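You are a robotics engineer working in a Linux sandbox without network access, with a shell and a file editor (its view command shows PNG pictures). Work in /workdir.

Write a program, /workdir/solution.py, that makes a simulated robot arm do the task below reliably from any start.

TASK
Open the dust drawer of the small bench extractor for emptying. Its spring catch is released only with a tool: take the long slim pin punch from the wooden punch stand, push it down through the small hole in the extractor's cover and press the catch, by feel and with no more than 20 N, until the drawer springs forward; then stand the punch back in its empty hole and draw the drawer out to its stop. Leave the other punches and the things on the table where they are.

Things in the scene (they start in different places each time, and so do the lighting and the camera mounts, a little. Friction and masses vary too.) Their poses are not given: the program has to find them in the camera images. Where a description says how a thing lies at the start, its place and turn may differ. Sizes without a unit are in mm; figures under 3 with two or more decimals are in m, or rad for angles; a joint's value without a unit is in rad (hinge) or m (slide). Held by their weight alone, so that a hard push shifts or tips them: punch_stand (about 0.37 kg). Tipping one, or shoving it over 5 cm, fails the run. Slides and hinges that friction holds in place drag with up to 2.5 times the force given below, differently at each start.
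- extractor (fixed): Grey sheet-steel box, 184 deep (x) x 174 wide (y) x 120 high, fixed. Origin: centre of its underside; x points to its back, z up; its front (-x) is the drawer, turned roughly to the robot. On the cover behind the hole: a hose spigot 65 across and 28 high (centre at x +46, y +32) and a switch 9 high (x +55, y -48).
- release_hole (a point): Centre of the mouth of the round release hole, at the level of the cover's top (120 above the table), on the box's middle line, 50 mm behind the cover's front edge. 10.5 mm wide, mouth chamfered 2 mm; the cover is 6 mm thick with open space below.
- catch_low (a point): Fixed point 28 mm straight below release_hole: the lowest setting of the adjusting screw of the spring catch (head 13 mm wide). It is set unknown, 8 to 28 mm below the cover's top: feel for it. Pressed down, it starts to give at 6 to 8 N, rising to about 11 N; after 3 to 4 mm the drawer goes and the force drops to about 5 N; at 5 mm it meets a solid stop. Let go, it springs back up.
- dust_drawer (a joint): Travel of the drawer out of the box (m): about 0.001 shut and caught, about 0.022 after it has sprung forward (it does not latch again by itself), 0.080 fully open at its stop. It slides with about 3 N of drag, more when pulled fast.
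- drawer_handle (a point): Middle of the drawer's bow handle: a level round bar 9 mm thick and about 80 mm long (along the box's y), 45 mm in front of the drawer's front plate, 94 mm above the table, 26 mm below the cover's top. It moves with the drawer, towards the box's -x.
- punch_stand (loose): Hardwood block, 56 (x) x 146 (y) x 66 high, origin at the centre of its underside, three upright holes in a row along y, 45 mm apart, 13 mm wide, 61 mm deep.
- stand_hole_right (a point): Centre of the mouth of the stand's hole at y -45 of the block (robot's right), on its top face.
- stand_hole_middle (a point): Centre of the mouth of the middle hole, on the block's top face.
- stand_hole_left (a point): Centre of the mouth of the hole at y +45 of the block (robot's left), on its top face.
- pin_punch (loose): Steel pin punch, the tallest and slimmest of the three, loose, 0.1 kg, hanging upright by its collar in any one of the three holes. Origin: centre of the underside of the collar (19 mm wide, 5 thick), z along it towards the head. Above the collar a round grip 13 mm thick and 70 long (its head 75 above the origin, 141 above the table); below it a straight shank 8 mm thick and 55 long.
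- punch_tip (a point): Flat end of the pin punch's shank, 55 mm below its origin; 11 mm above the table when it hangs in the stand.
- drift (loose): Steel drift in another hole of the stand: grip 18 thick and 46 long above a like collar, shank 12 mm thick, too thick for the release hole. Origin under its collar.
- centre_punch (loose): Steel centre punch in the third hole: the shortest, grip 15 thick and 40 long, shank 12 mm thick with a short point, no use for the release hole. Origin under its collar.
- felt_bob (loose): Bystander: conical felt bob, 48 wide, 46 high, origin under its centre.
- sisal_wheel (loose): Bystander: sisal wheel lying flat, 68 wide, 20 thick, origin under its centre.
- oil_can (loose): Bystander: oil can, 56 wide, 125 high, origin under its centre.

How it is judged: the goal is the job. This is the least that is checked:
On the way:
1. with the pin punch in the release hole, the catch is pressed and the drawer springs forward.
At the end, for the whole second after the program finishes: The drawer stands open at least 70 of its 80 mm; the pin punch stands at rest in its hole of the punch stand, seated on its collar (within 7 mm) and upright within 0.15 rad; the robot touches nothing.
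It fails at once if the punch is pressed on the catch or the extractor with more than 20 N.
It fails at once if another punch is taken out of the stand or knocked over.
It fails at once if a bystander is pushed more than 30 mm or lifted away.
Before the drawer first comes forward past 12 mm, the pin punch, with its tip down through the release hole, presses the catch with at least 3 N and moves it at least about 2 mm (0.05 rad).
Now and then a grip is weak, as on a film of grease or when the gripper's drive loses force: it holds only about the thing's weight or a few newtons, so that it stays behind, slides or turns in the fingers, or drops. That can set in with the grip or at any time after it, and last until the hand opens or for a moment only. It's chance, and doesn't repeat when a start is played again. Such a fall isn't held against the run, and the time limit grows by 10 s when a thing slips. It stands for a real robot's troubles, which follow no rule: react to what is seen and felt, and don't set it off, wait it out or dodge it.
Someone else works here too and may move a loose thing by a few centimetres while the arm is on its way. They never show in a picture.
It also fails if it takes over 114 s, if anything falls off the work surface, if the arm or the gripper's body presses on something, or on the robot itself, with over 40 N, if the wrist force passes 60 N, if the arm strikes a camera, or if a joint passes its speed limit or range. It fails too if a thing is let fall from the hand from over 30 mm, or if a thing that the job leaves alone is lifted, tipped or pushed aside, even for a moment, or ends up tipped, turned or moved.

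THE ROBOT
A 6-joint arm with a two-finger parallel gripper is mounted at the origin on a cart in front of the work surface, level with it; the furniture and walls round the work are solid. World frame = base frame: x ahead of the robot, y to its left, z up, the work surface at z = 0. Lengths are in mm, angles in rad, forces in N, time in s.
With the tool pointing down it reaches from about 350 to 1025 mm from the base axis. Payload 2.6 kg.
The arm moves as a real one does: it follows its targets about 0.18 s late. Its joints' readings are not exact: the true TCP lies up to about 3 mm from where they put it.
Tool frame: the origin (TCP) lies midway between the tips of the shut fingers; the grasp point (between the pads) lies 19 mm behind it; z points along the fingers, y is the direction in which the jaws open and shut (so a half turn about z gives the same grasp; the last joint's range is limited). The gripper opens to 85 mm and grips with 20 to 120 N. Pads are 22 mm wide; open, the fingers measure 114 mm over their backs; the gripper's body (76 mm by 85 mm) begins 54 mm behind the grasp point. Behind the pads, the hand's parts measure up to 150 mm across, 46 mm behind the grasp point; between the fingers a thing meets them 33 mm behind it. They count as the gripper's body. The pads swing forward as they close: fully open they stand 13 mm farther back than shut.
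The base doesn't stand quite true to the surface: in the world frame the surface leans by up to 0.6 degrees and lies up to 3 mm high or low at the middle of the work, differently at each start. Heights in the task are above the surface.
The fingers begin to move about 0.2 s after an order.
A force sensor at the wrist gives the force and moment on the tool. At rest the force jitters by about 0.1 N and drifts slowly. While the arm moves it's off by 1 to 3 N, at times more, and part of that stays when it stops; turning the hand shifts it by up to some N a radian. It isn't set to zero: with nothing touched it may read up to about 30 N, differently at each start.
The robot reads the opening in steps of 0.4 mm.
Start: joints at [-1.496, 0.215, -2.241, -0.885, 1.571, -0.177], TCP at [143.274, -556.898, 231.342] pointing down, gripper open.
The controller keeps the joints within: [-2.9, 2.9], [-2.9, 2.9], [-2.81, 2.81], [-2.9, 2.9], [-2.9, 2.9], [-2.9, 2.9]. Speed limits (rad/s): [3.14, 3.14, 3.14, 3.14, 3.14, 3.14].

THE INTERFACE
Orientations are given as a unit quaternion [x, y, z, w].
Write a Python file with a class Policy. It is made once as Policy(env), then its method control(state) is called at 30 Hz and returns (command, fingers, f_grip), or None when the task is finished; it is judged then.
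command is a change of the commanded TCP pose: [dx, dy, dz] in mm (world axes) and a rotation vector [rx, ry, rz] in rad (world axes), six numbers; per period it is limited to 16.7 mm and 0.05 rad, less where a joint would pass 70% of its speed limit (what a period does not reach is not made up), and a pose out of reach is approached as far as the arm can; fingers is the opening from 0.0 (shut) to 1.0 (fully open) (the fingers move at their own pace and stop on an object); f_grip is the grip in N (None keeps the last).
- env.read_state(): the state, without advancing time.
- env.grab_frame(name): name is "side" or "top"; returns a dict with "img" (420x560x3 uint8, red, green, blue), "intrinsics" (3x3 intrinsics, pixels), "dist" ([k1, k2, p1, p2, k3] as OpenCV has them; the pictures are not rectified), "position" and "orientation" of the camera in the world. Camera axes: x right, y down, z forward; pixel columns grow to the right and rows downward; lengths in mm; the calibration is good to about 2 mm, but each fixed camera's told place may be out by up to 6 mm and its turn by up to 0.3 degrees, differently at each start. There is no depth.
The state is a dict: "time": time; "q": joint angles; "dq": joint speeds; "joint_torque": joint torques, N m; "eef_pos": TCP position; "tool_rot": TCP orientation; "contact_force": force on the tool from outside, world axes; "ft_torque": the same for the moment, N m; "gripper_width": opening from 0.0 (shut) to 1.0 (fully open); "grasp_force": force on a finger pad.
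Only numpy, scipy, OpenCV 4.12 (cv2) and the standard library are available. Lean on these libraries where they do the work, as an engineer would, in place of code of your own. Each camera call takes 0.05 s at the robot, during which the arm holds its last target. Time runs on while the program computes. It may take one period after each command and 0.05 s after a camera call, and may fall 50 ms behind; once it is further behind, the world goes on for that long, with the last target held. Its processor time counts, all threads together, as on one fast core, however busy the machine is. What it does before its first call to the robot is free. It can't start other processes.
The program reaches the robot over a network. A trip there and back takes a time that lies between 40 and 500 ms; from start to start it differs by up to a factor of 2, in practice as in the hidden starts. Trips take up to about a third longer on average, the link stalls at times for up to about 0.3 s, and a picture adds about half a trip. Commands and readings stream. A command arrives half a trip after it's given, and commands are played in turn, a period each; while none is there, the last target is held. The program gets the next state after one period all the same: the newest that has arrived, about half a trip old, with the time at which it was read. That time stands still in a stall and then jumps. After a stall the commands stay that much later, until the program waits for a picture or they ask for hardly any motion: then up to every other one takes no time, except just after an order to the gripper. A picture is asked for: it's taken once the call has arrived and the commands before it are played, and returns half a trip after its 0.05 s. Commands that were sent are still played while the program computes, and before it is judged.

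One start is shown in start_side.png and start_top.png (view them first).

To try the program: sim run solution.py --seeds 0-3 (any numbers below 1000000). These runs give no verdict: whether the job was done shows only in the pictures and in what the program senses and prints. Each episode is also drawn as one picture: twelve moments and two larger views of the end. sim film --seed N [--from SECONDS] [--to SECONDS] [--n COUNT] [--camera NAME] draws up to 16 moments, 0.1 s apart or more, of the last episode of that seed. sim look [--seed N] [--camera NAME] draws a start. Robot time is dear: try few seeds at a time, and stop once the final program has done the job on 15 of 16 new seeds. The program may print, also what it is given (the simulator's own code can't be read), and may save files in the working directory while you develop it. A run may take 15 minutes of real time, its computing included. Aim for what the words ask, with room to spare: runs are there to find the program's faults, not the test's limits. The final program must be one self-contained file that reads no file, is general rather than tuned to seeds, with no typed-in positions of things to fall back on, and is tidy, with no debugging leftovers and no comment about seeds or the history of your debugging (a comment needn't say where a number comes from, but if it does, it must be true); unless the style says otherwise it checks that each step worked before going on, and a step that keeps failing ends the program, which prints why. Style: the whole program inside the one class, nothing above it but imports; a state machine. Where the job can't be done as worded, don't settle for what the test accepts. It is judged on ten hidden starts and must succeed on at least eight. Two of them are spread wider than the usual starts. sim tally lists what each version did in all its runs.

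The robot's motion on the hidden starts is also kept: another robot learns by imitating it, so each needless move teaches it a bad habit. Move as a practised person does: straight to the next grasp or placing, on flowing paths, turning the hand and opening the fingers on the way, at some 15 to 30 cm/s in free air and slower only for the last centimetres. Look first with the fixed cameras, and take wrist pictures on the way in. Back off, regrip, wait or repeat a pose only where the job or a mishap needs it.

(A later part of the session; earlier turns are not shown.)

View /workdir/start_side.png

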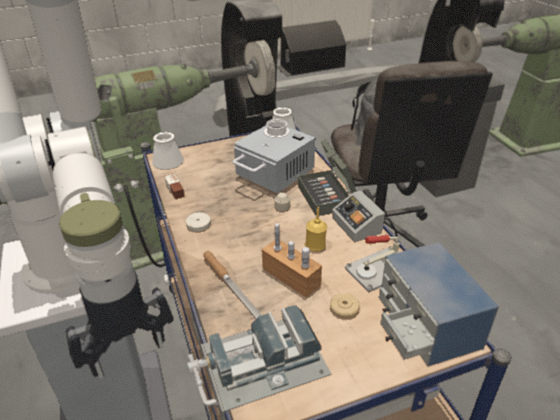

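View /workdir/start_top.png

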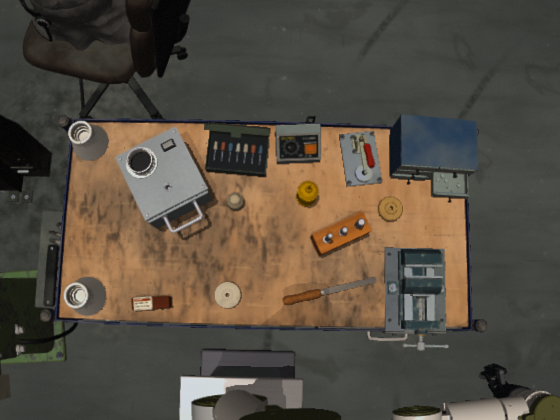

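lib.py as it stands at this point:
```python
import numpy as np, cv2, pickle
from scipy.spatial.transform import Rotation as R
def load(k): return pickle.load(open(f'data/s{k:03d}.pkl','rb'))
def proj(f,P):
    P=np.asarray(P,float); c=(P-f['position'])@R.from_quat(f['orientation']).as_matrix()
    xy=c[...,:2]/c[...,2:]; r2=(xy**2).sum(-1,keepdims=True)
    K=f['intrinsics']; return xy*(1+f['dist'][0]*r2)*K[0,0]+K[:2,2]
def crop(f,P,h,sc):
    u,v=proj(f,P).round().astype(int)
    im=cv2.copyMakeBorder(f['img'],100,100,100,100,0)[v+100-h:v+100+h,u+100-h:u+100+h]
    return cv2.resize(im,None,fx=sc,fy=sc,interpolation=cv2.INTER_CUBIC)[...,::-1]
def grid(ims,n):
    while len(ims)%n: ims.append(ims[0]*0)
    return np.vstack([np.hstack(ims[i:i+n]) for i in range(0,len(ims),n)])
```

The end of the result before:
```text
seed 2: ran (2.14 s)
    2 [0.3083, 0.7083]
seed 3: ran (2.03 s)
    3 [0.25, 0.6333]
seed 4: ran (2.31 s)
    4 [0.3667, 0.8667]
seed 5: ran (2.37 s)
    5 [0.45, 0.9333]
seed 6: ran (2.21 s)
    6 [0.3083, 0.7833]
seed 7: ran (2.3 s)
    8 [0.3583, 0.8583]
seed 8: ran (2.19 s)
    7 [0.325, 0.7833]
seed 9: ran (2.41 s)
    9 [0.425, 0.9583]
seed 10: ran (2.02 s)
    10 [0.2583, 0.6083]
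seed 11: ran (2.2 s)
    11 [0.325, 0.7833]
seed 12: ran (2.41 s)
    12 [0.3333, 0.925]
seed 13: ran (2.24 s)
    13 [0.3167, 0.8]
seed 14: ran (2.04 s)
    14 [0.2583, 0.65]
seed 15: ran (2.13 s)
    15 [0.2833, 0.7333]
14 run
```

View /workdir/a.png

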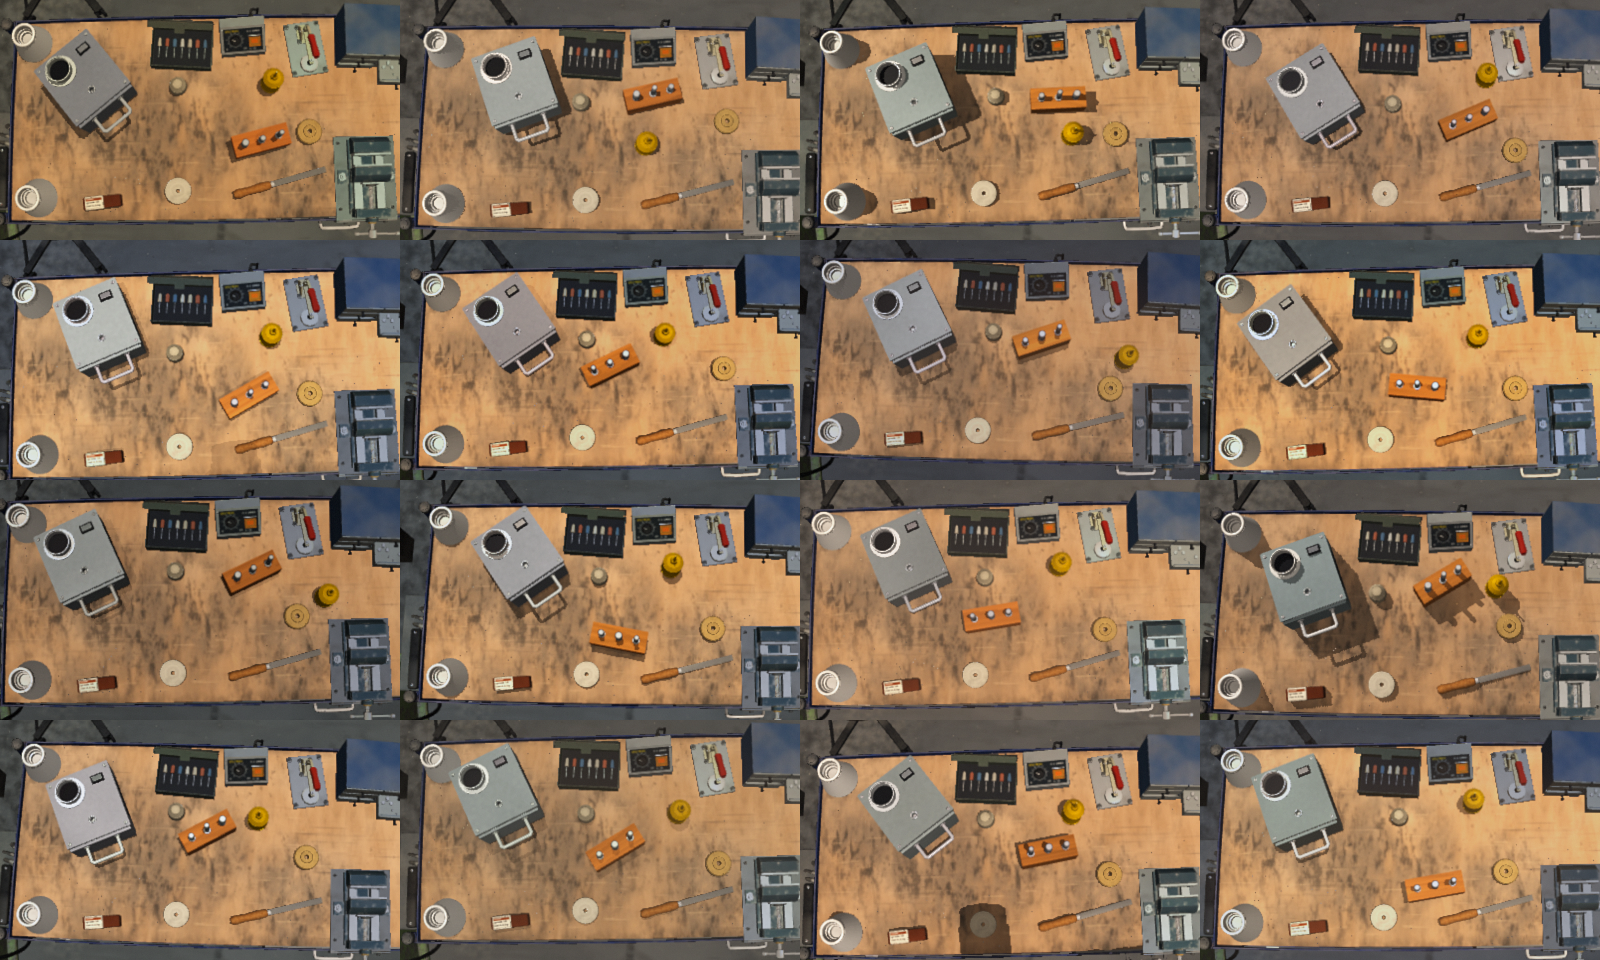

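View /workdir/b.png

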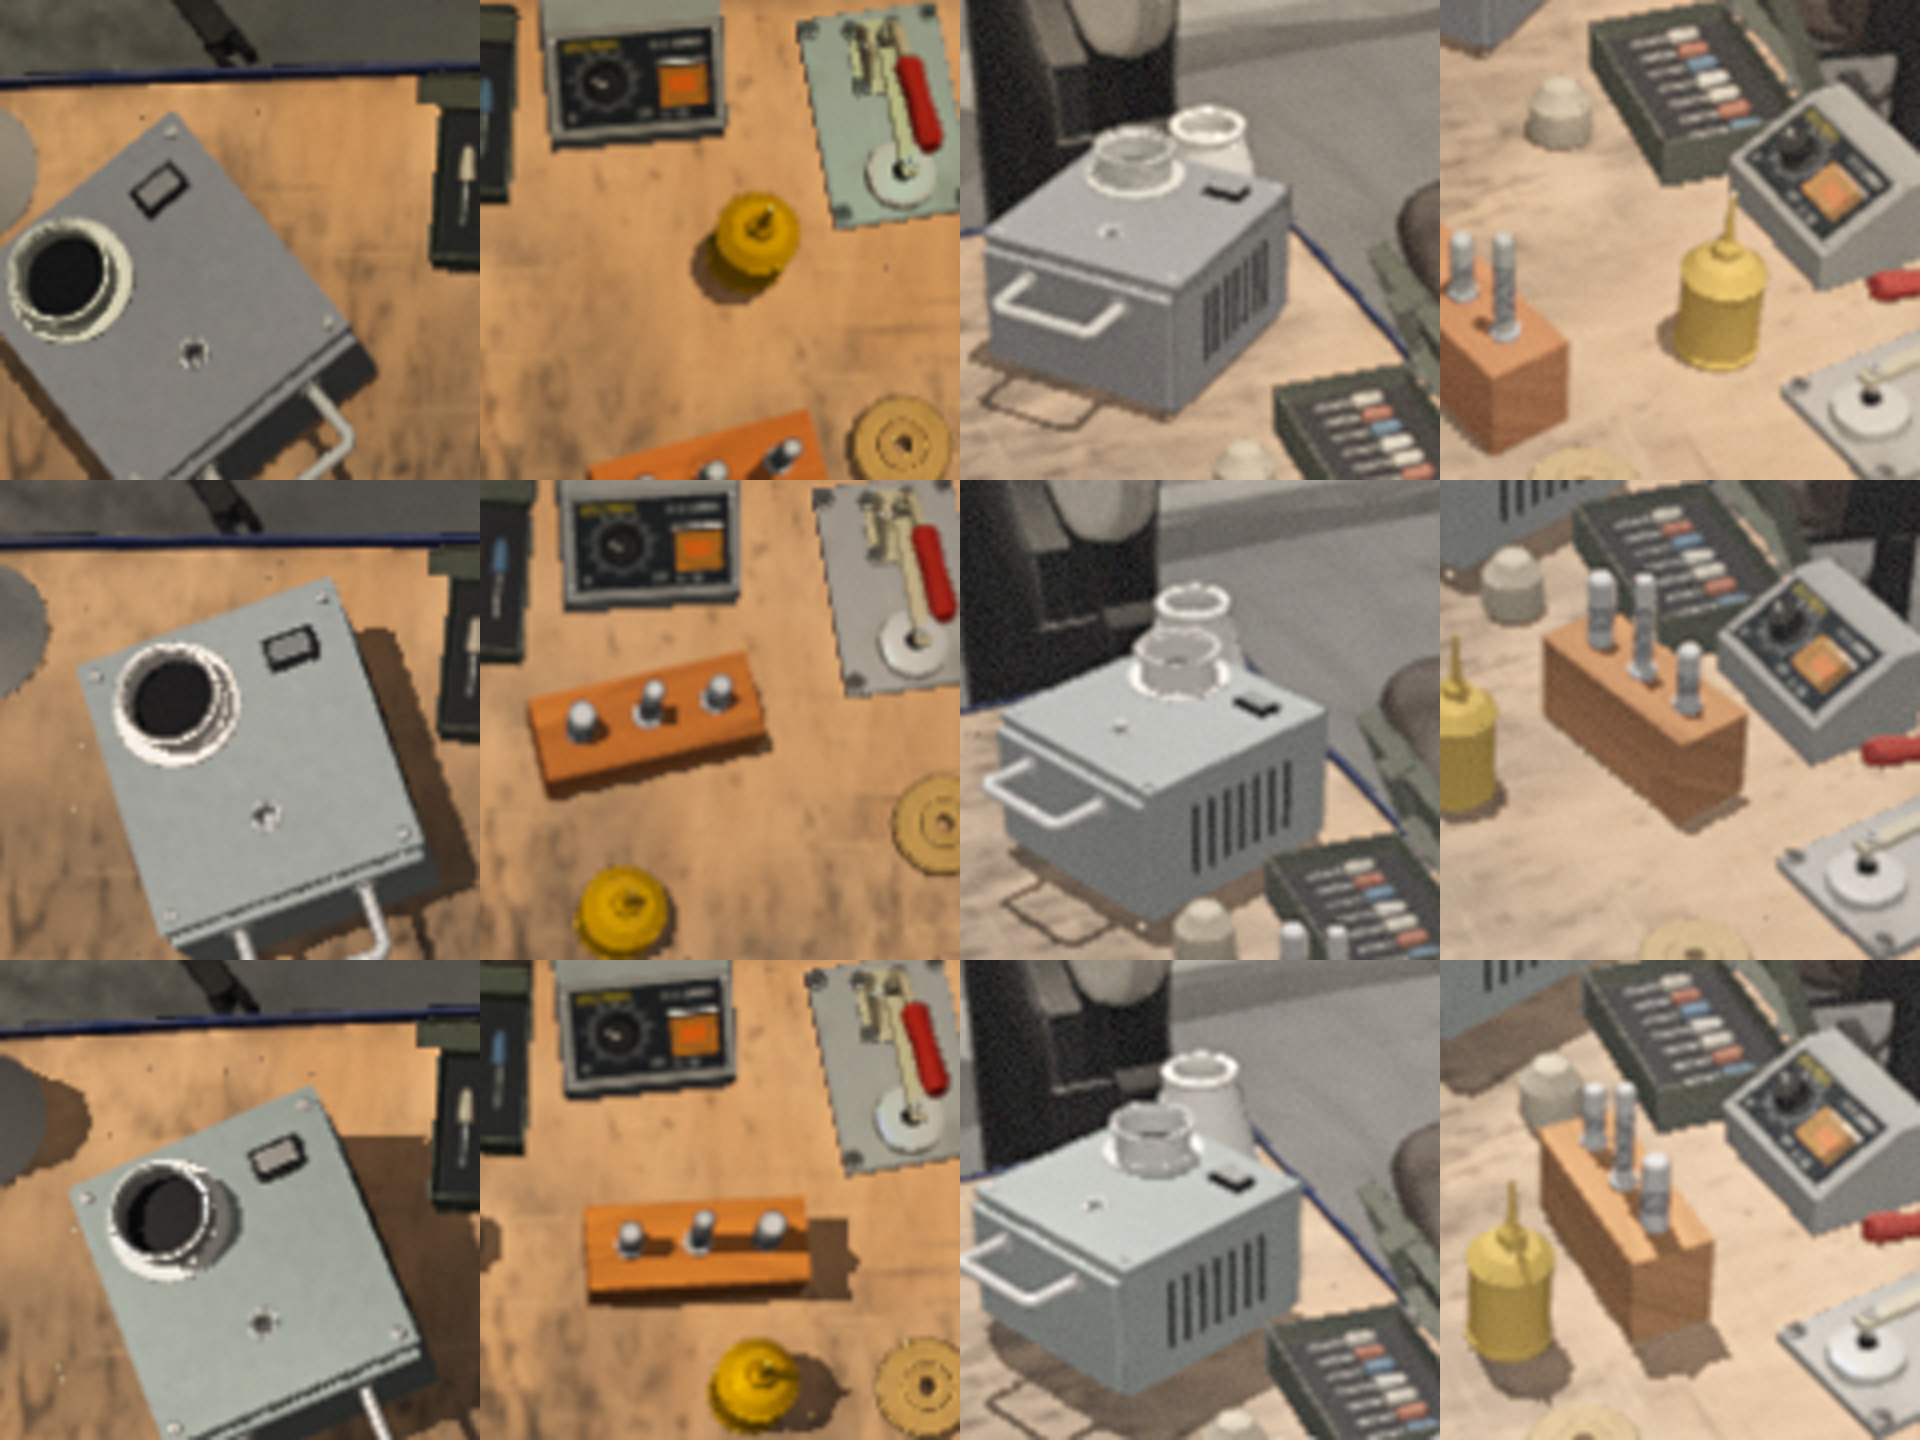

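```bash
cd /workdir; cat > t1.py <<'E'
from lib import *
ims=[]
for k in (0,4,7,11):
    d=load(k)
    for c,sl in (('top',np.s_[100:340,50:450]),('side',np.s_[90:330,80:480])):
        L=np.log(d[c]['img'][sl].astype(np.float32)+8)
        a=L[...,0]-L[...,1]; b=L[...,0]-L[...,2]
        for x,s in ((a,300),(b,130)):
            ims.append(np.clip(x*s+30,0,255).astype(np.uint8))
cv2.imwrite('a.png',grid(ims,4))
for k in range(16):
    d=load(k); print(d['top']['position'].round(),d['side']['position'].round(),d['top']['intrinsics'][0],d['top']['dist'][0])
E
python3 t1.py
```

View /workdir/a.png

```text
[ 364.  -55. 1389.] [  193. -1064.   879.] [522.8068637    0.         270.04162873] -0.17589773982191945
[ 353.  -53. 1394.] [  169. -1074.   849.] [522.8068637    0.         270.04162873] -0.17589773982191945
[ 337.  -74. 1415.] [  190. -1075.   862.] [522.8068637    0.         270.04162873] -0.17589773982191945
[ 340.  -68. 1406.] [  160. -1074.   858.] [522.8068637    0.         270.04162873] -0.17589773982191945
[ 363.  -56. 1388.] [  180. -1061.   883.] [522.8068637    0.         270.04162873] -0.17589773982191945
[ 330.  -70. 1413.] [  197. -1082.   851.] [522.8068637    0.         270.04162873] -0.17589773982191945
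[ 347.  -79. 1418.] [  178. -1076.   880.] [522.8068637    0.         270.04162873] -0.17589773982191945
[ 333.  -50. 1406.] [  200. -1060.   871.] [522.8068637    0.         270.04162873] -0.17589773982191945
[ 348.  -58. 1384.] [  166. -1095.   837.] [522.8068637    0.         270.04162873] -0.17589773982191945
[ 337.  -58. 1412.] [  193. -1086.   864.] [522.8068637    0.         270.04162873] -0.17589773982191945
[ 352.  -67. 1420.] [  189. -1052.   852.] [522.8068637    0.         270.04162873] -0.17589773982191945
[ 325.  -55. 1381.] [  170. -1069.   856.] [522.8068637    0.         270.04162873] -0.17589773982191945
[ 325.  -59. 1416.] [  186. -1077.   875.] [522.8068637    0.         270.04162873] -0.17589773982191945
[ 361.  -76. 1395.] [  201. -1089.   856.] [522.8068637    0.         270.04162873] -0.17589773982191945
[ 323.  -57. 1384.] [  197. -1052.   858.] [522.8068637    0.         270.04162873] -0.17589773982191945
[ 331.  -84. 1381.] [  200. -1093.   859.] [522.8068637    0.         270.04162873] -0.17589773982191945
```

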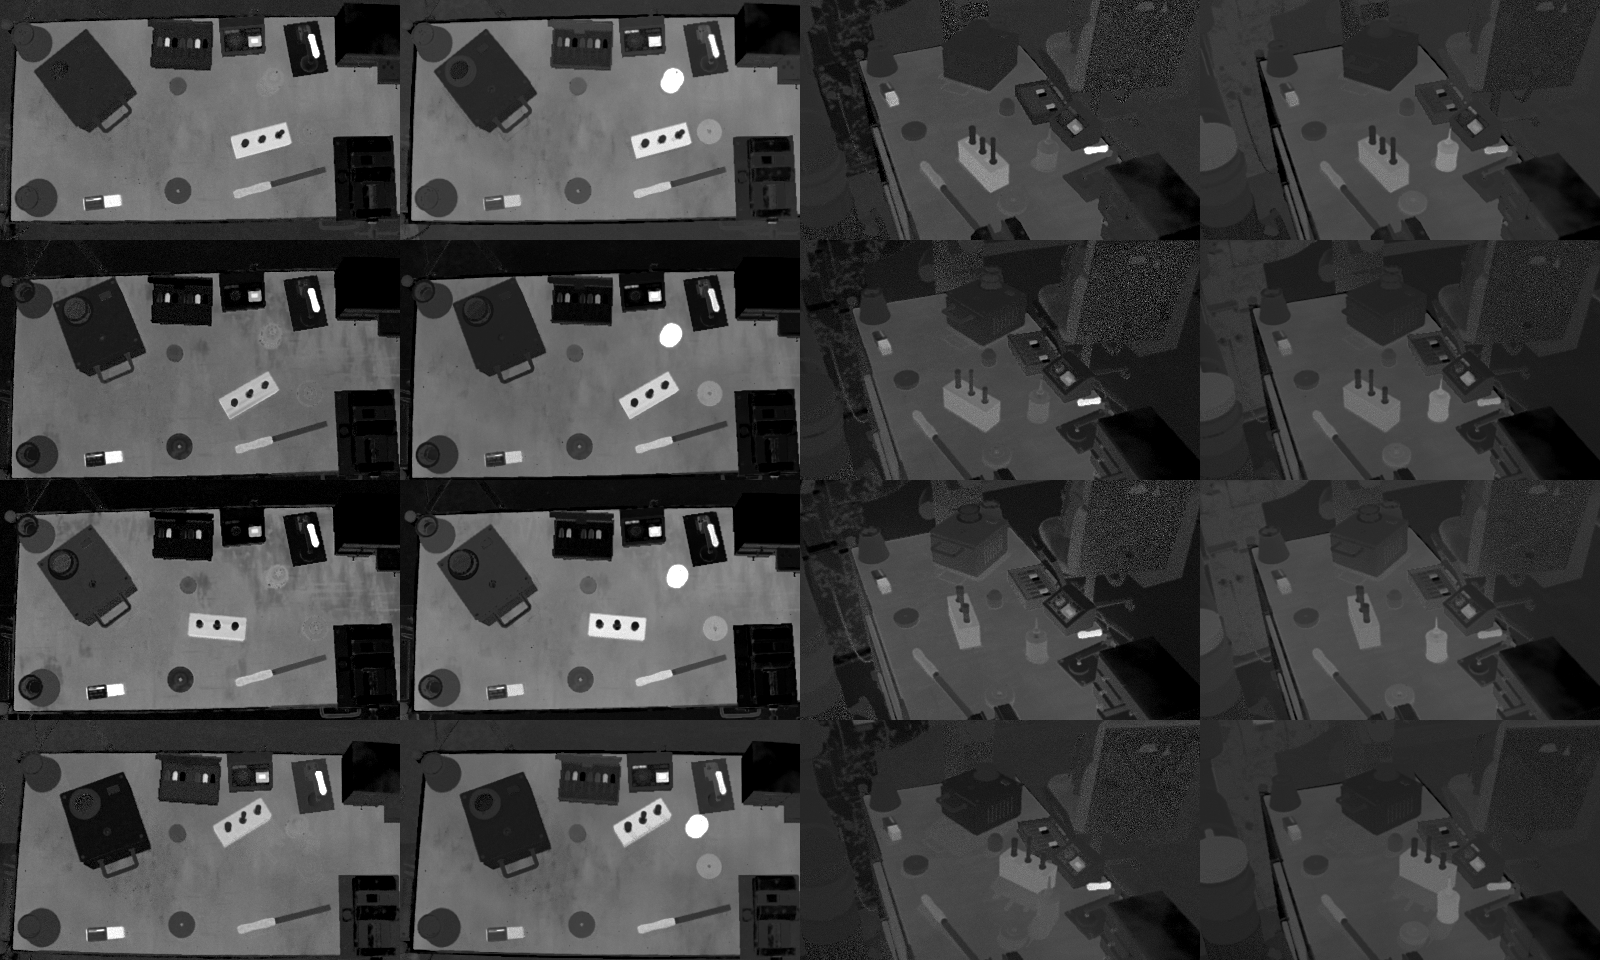

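```bash
cd /workdir; cat >> lib.py <<'E'
def back(f,uv,z):
    xy=cv2.undistortPoints(np.array(uv,float).reshape(-1,1,2),f['intrinsics'],f['dist']).reshape(-1,2)
    d=np.c_[xy,np.ones(len(xy))]@R.from_quat(f['orientation']).as_matrix().T
    return f['position']+d*((z-f['position'][2])/d[:,2:])
E
python3 -c "
from lib import *
d=load(1)
u,v=proj(d['top'],[690,230,100]).round(); 
print(back(d['top'],[[u-60+266/4-.4,v-60+(816-480)/4-.4]],120))
print(back(d['top'],[[u-60+80/4-.4,v-60+(668-480)/4-.4],[u-60+332/4-.4,v-60+(578-480)/4-.4]],120))
u,v=proj(d['side'],[690,230,100]).round(); 
print(back(d['side'],[[u-60+(1121-960)/4-.4,v-60+(728-480)/4-.4]],120))
u,v=proj(d['top'],[640,-180,60]).round(); 
print(back(d['top'],[[u-60+(654-480)/4-.4,v-60+(690-480)/4-.4]],141))
print(back(d['top'],[[u-60+(528-480)/4-.4,v-60+(705-480)/4-.4],[u-60+(748-480)/4-.4,v-60+(653-480)/4-.4]],66))
u,v=proj(d['side'],[640,-180,60]).round(); 
print(back(d['side'],[[u-60+(1644-1440)/4-.4,v-60+(579-480)/4-.4]],141))
"
```

```text
[[624.49122153 207.4626035  120.        ]]
[[721.83223827 333.07794768 120.        ]
 [780.64121734 171.25963511 120.        ]]
[[617.80899715 212.38876267 120.        ]]
[[ 641.73462155 -132.14472226  141.        ]]
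[[ 648.77852657  -54.79161205   66.        ]
 [ 684.05380474 -198.76081213   66.        ]]
[[ 633.69773972 -132.75122298  141.        ]]
```

```bash
cd /workdir; mkdir -p ex; cat > explore.py <<'E'
import numpy as np, cv2, pickle
from scipy.spatial.transform import Rotation as R
class Policy:
    def __init__(s, env):
        s.env=env; s.log=[]; s.pics=[]; s.g=s.run(); s.f=1.0; s.fg=40
        s.p=np.array([143.274, -556.898, 231.342]); s.r=s.down(-1.319)
    def down(s,a): return R.from_euler('z',a)*R.from_euler('x',np.pi)
    def control(s, st):
        s.st=st
        try: c=next(s.g)
        except StopIteration:
            pickle.dump((s.log,s.pics),open('ex/e1.pkl','wb')); return None
        s.log.append((st,s.p.copy(),s.r.as_quat(),s.f))
        return c,s.f,s.fg
    def wait(s,t):
        for _ in range(int(t*30)): yield np.zeros(6)
    def go(s,p,yaw=None,T=1.,lin=False):
        p0=s.p.copy(); r0=s.r; dv=np.zeros(3) if yaw is None else (s.down(yaw)*r0.inv()).as_rotvec()
        n=int(T*30); last=0
        for i in range(1,n+1):
            u=i/n; u=u if lin else u**3*(10-15*u+6*u*u)
            d=(np.array(p)-p0)*(u-last); s.p=s.p+d; s.r=R.from_rotvec(dv*(u-last))*s.r
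            c=np.r_[d,dv*(u-last)]; last=u
            yield c
    def pic(s,tag):
        yield from s.wait(.4)
        d={c:s.env.grab_frame(c) for c in ('top','side')}; d['st']=s.env.read_state(); d['tag']=tag
        s.pics.append(d); print(tag,d['st']['time'],d['st']['eef_pos'].round(2),s.p.round(2),d['st']['contact_force'].round(2),d['st']['q'].round(2),d['st']['gripper_width'])
    def run(s):
        yield from s.pic('start')
        P=np.array([638,-133,0.]); H=np.array([621,210,0.]); Z=np.array([0,0,1.])
        ys=np.radians(13.8-90); ye=np.radians(20-90)
        s.f=.5
        yield from s.go([500,-280,240],ys,2.5)
        yield from s.pic('way')
        yield from s.go(P+165*Z,ys,1.5)
        yield from s.pic('hover')
        yield from s.go(P+102*Z,ys,1)
        yield from s.pic('around')
        s.f=0
        yield from s.wait(1)
        yield from s.pic('closed')
        yield from s.go(P+215*Z,ys,1.5)
        yield from s.pic('lifted')
        yield from s.go(H+245*Z,ye,2)
        yield from s.pic('over34')
        yield from s.go(H+221*Z,ye,1)
        yield from s.pic('over10')
        Q=H+[-12,-25,0]
        yield from s.go(Q+219*Z,ye,1)
        yield from s.pic('beside')
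        f0=s.st['contact_force'].copy()
        while s.st['contact_force'][2]-f0[2]<4 and s.p[2]>200:
            yield from s.go(s.p-Z*.05,None,1/29,True)
        yield from s.pic('touch')
        yield from s.wait(.5)
        yield from s.go(s.p+Z*3,None,1.5,True)
        yield from s.wait(.5)
E
sim run explore.py --seeds 0
cat > t2.py <<'E'
from lib import *
log,pics=pickle.load(open('ex/e1.pkl','rb'))
ims=[]
for d in pics[1:9]:
    for c in ('top','side'): ims.append(crop(d[c],d['st']['eef_pos']-[0,0,20],60,4))
cv2.imwrite('a.png',grid(ims,4))
E
python3 t2.py; python3 -c "import matplotlib"
```

View /workdir/a.png

```text
seed 0: ran (33.55 s)
  peaks (forces smoothed over 0.04 s; joint_speed as a share of its limit): {'wrist_N': 7.26, 'joint_speed': 0.2}
  printed:
    start 1.1667 [ 142.93 -552.16  224.17] [ 143.27 -556.9   231.34] [  7.35  14.9  -25.61] [-1.5   0.22 -2.25 -0.88  1.57 -0.18] 1.002096018735363
    way 4.9167 [ 500.02 -279.99  240.02] [ 500. -280.  240.] [  7.27  15.09 -25.47] [-0.69  0.19 -2.24 -0.86  1.57  0.64] 0.4988407494145199
    hover 7.675 [ 638.03 -132.97  165.03] [ 638. -133.  165.] [  7.23  14.95 -25.53] [-0.36  0.49 -2.09 -1.    1.57  0.97] 0.4988407494145199
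    around 9.975 [ 638.03 -132.94  102.01] [ 638. -133.  102.] [  7.21  14.82 -25.38] [-0.36  0.63 -2.11 -1.17  1.57  0.97] 0.4988407494145199
    closed 12.2 [ 638.09 -132.97  102.07] [ 638. -133.  102.] [  7.52  14.77 -25.09] [-0.36  0.63 -2.11 -1.17  1.57  0.97] 0.1412646370023419
    lifted 14.9417 [ 638.01 -132.94  214.99] [ 638. -133.  215.] [  7.2   14.85 -26.7 ] [-0.36  0.38 -2.05 -0.86  1.57  0.97] 0.1412646370023419
    over34 18.1917 [621.01 209.89 244.99] [621. 210. 245.] [  6.94  14.72 -26.59] [ 0.17  0.33 -2.01 -0.77  1.57  1.39] 0.1412646370023419
    over10 20.4417 [621.01 210.03 221.02] [621. 210. 221.] [  7.21  15.22 -26.31] [ 0.17  0.38 -2.03 -0.84  1.57  1.39] 0.1412646370023419
    beside 22.6667 [609.01 185.04 219.  ] [609. 185. 219.] [  6.97  15.15 -26.5 ] [ 0.13  0.35 -2.09 -0.87  1.57  1.36] 0.1412646370023419
    touch 29.475 [609.86 185.16 212.1 ] [609.   185.   210.85] [  5.53  14.76 -17.91] [ 0.13  0.36 -2.1  -0.89  1.57  1.36] 0.1412646370023419
seed 0 drawn, picture: /workdir/pics/film_17_0.png
1 run
Traceback (most recent call last):
  File "<string>", line 1, in <module>
    import matplotlib
ModuleNotFoundError: No module named 'matplotlib'
```

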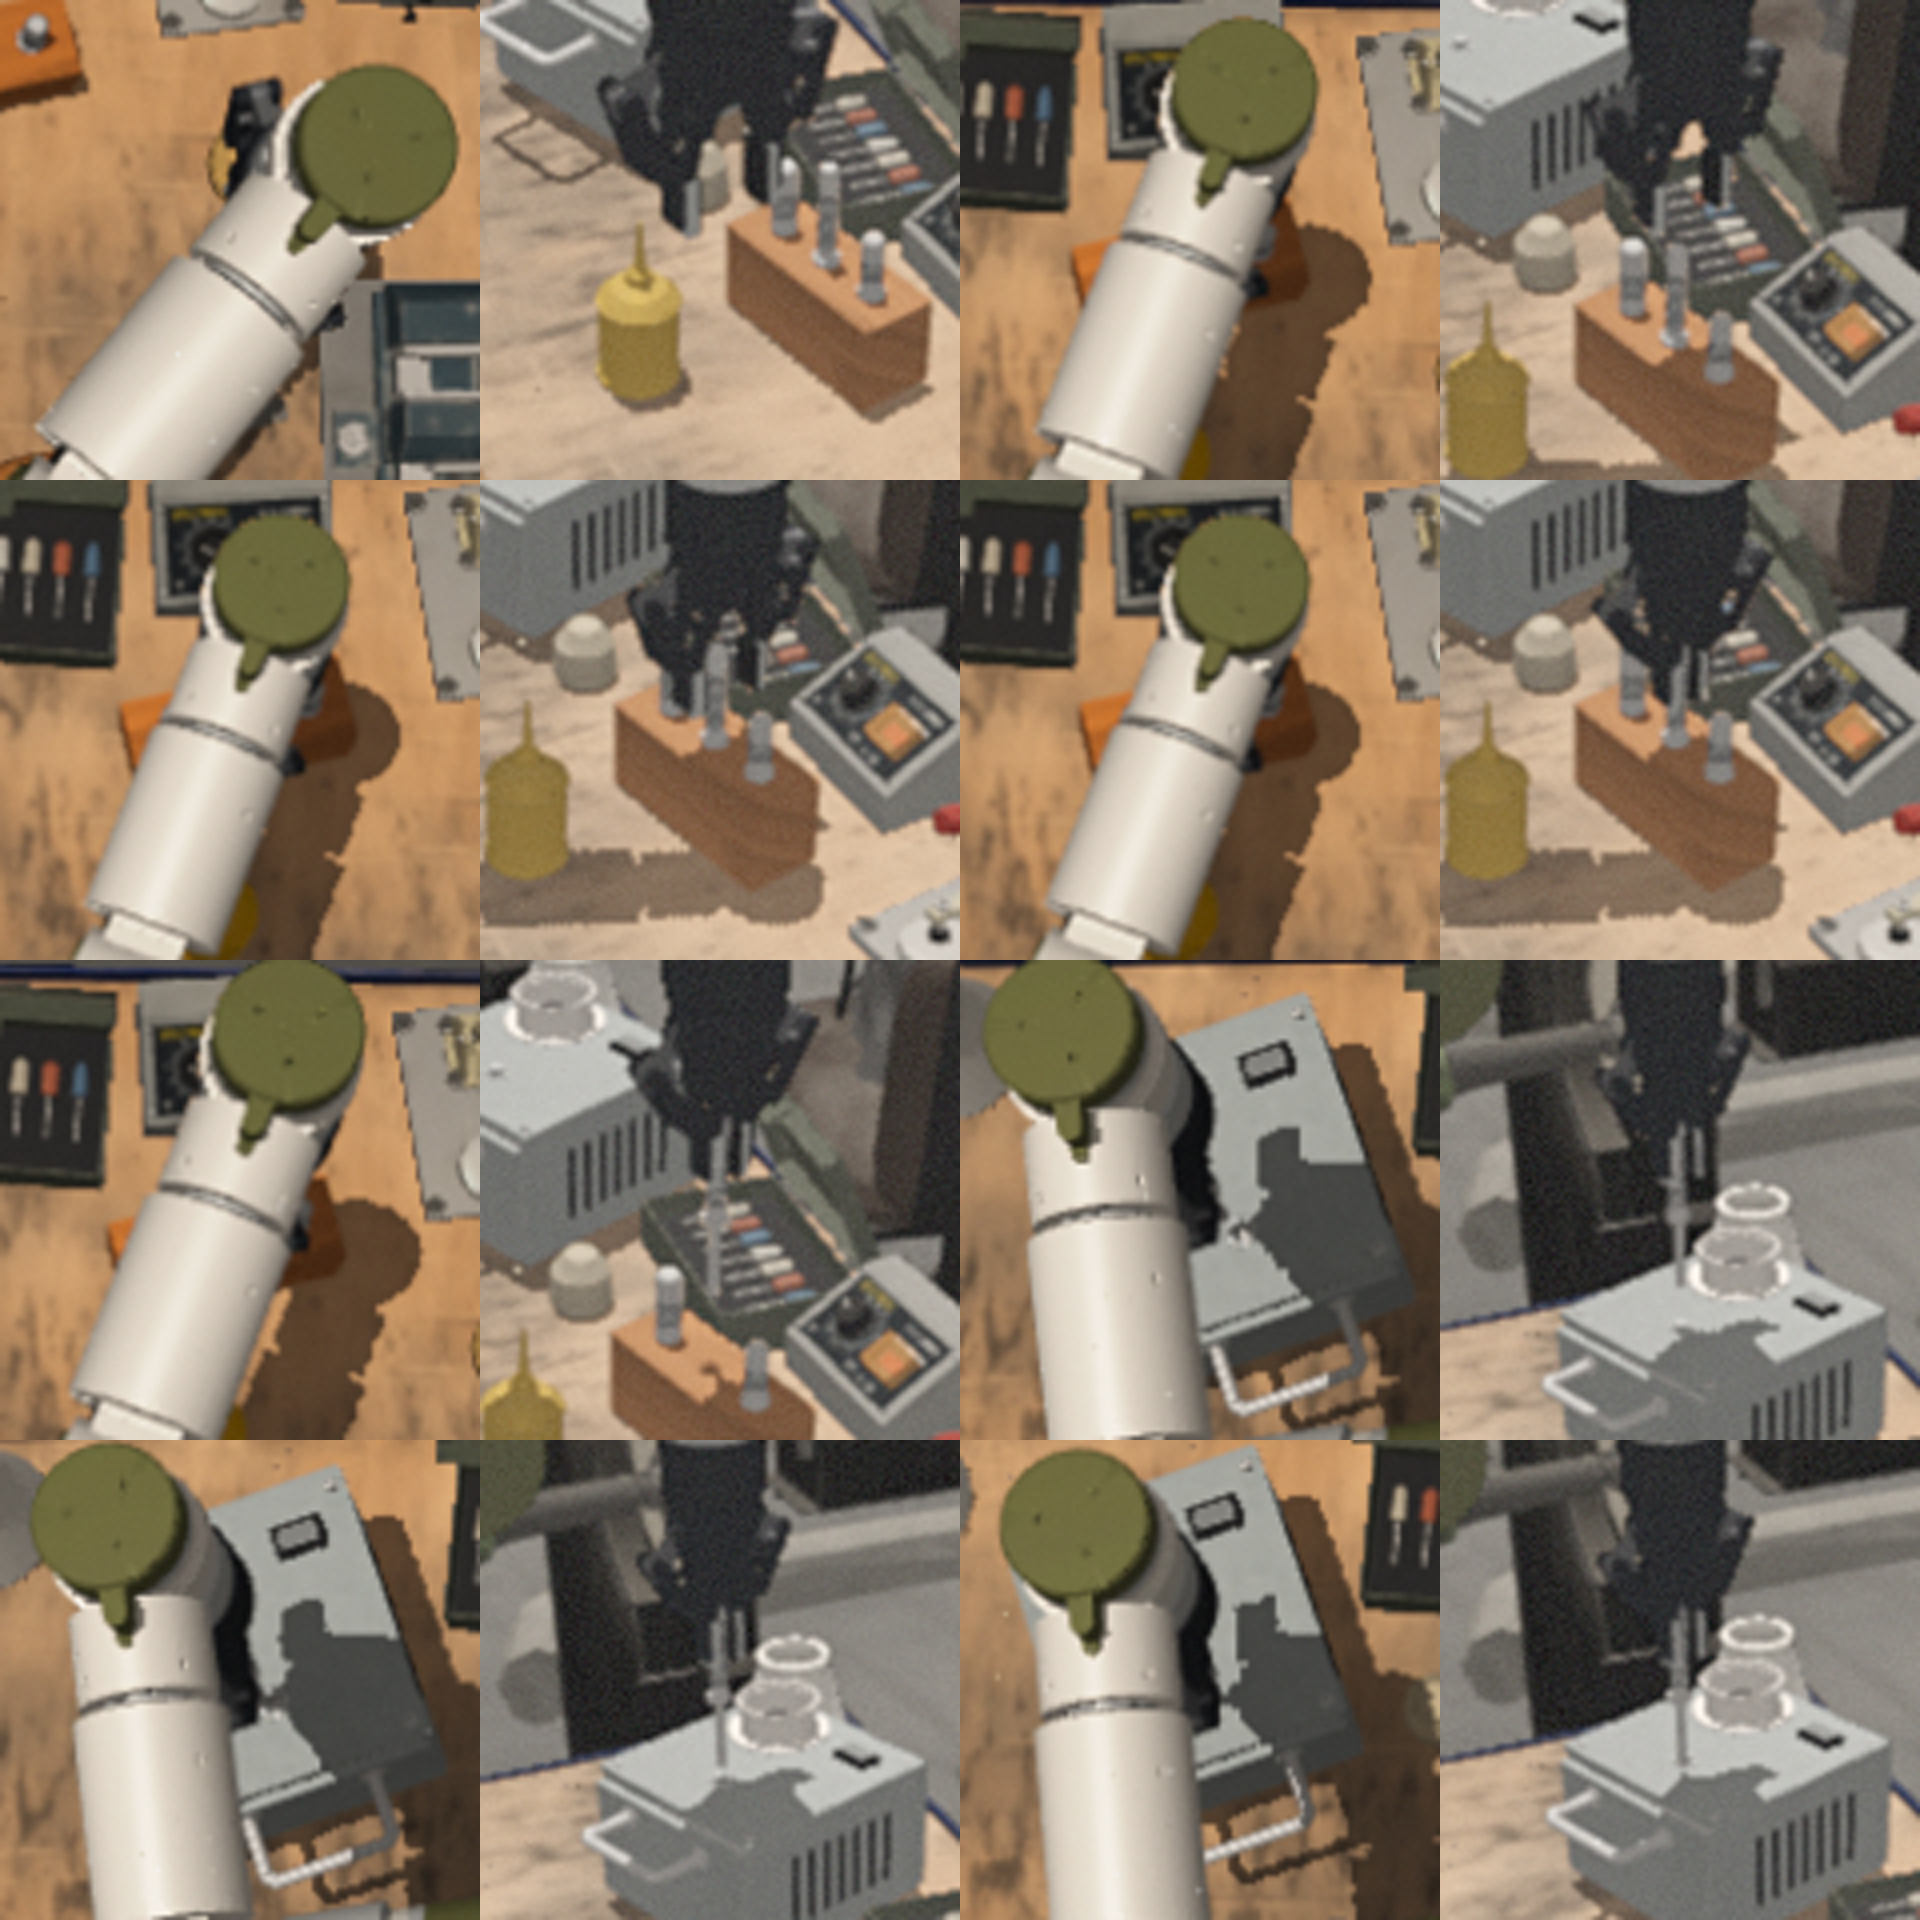

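```bash
cd /workdir; cat >> lib.py <<'E'
def plot(series,W=1500,H=260):
    out=[]
    for name,t,ys in series:
        ys=np.array(ys,float).reshape(len(t),-1); im=np.full((H,W,3),255,np.uint8); lo,hi=ys.min(),ys.max()+1e-6; t=np.array(t)
        for v in np.linspace(lo,hi,5):
            y=int(H-15-(v-lo)/(hi-lo)*(H-30)); cv2.line(im,(0,y),(W,y),(220,)*3); cv2.putText(im,f'{v:.2f}',(0,y),0,.4,(0,0,0))
        for v in range(int(t[0])+1,int(t[-1])+1,max(1,int((t[-1]-t[0])/30))):
            x=int(50+(v-t[0])/(t[-1]-t[0])*(W-60)); cv2.line(im,(x,0),(x,H),(220,)*3); cv2.putText(im,str(v),(x,H-2),0,.4,(0,0,0))
        for y,c in zip(ys.T,[(0,0,255),(0,160,0),(255,0,0),(0,0,0)]):
            cv2.polylines(im,[np.c_[50+(t-t[0])/(t[-1]-t[0])*(W-60),H-15-(y-lo)/(hi-lo)*(H-30)].astype(np.int32)],False,c)
        cv2.putText(im,name,(W//2,14),0,.5,(0,0,0)); out.append(im)
    return np.vstack(out)
E
cat > t3.py <<'E'
from lib import *
log,pics=pickle.load(open('ex/e1.pkl','rb'))
g=lambda k:np.array([l[0][k] for l in log])
t=g('time'); F=g('contact_force'); M=g('ft_torque'); P=g('eef_pos'); C=np.array([l[1] for l in log])
m=t>22
cv2.imwrite('a.png',plot([('F',t,F-F[0]),('M',t,M-M[0]),('err',t,P-C),('w',t,np.c_[g('gripper_width')*85,g('grasp_force')]),('z',t[m],np.c_[P[m,2],C[m,2]]),('F',t[m],F[m]-F[m][0])]))
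print(np.diff(t)[20:80].round(3))
for l in log[-95:-35:2]: print(l[0]['time'],l[0]['eef_pos'].round(2),l[1][2].round(2),(l[0]['contact_force']-F[m][0]).round(2))
for d in pics: print(d['st']['tool_rot'].round(4))
cv2.imwrite('b.png',grid([pics[i][c]['img'][...,::-1] for i in (1,2,6) for c in ('top','side')],2))
E
python3 t3.py
```

View /workdir/a.png

View /workdir/b.png

```text
[0.033 0.058 0.033 0.025 0.017 0.033 0.075 0.033 0.008 0.017 0.033 0.033
 0.033 0.033 0.058 0.033 0.042 0.033 0.042 0.033 0.017 0.008 0.033 0.033
 0.058 0.042 0.033 0.033 0.017 0.033 0.05  0.033 0.033 0.    0.033 0.033
 0.067 0.025 0.008 0.033 0.033 0.05  0.033 0.042 0.033 0.033 0.033 0.033
 0.    0.025 0.033 0.083 0.017 0.017 0.033 0.033 0.058 0.025 0.    0.025]
27.85 [609.23 185.06 212.2 ] 211.2 [-0.55 -0.35  1.78]
27.9167 [609.26 185.08 212.17] 211.1 [-0.49 -0.45  2.33]
27.9833 [609.34 185.1  212.19] 211.0 [-0.77 -0.47  2.88]
28.0583 [609.38 185.1  212.16] 210.9 [-0.73 -0.48  3.83]
28.125 [609.44 185.1  212.14] 210.85 [-0.82 -0.3   4.45]
28.1833 [609.51 185.12 212.15] 210.85 [-1.17 -0.51  5.36]
28.2583 [609.6  185.12 212.17] 210.85 [-1.54 -0.42  6.38]
28.325 [609.64 185.11 212.14] 210.85 [-1.54 -0.68  7.63]
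28.3833 [609.68 185.15 212.12] 210.85 [-1.72 -0.68  8.3 ]
28.4167 [609.74 185.14 212.11] 210.85 [-2.   -0.59  8.67]
28.4167 [609.74 185.14 212.11] 210.85 [-2.   -0.59  8.67]
29.5583 [609.88 185.17 212.11] 210.85 [-1.7  -0.55  8.64]
29.6167 [609.86 185.18 212.11] 210.85 [-1.74 -0.56  8.69]
29.6917 [609.89 185.18 212.13] 210.85 [-1.61 -0.63  8.7 ]
29.7583 [609.87 185.18 212.12] 210.85 [-1.61 -0.49  8.77]
29.8083 [609.87 185.17 212.09] 210.85 [-1.6  -0.49  8.76]
29.8583 [609.87 185.15 212.12] 210.85 [-1.52 -0.51  8.74]
29.95 [609.85 185.19 212.09] 210.85 [-1.68 -0.61  8.61]
30.0167 [609.86 185.17 212.1 ] 210.98 [-1.67 -0.56  8.62]
30.0833 [609.86 185.16 212.09] 211.12 [-1.6  -0.61  8.63]
30.1083 [609.87 185.17 212.11] 211.25 [-1.63 -0.7   8.61]
30.15 [609.86 185.16 212.09] 211.38 [-1.7  -0.69  8.73]
30.15 [609.86 185.16 212.09] 211.52 [-1.7  -0.69  8.73]
30.325 [609.87 185.16 212.1 ] 211.65 [-1.69 -0.62  8.58]
30.3917 [609.88 185.17 212.12] 211.78 [-1.65 -0.68  8.65]
30.4833 [609.86 185.18 212.09] 211.92 [-1.61 -0.58  8.7 ]
30.5417 [609.89 185.18 212.12] 212.05 [-1.59 -0.6   8.7 ]
30.6 [609.87 185.17 212.13] 212.18 [-1.58 -0.7   8.8 ]
30.6833 [609.88 185.15 212.1 ] 212.32 [-1.65 -0.62  8.75]
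30.75 [609.85 185.17 212.09] 212.45 [-1.66 -0.57  8.72]
[ 0.7903 -0.6127 -0.0054 -0.0061]
[ 7.869e-01 -6.171e-01  1.000e-04 -0.000e+00]
[ 0.7869 -0.617   0.     -0.    ]
[ 0.787 -0.617  0.    -0.   ]
[ 7.869e-01 -6.170e-01  1.000e-04 -0.000e+00]
[ 0.7869 -0.617   0.     -0.    ]
[ 8.191e-01 -5.736e-01  2.000e-04  2.000e-04]
[ 0.8191 -0.5736  0.     -0.    ]
[ 0.8192 -0.5736 -0.     -0.    ]
[ 0.8192 -0.5736  0.0011 -0.0011]
```

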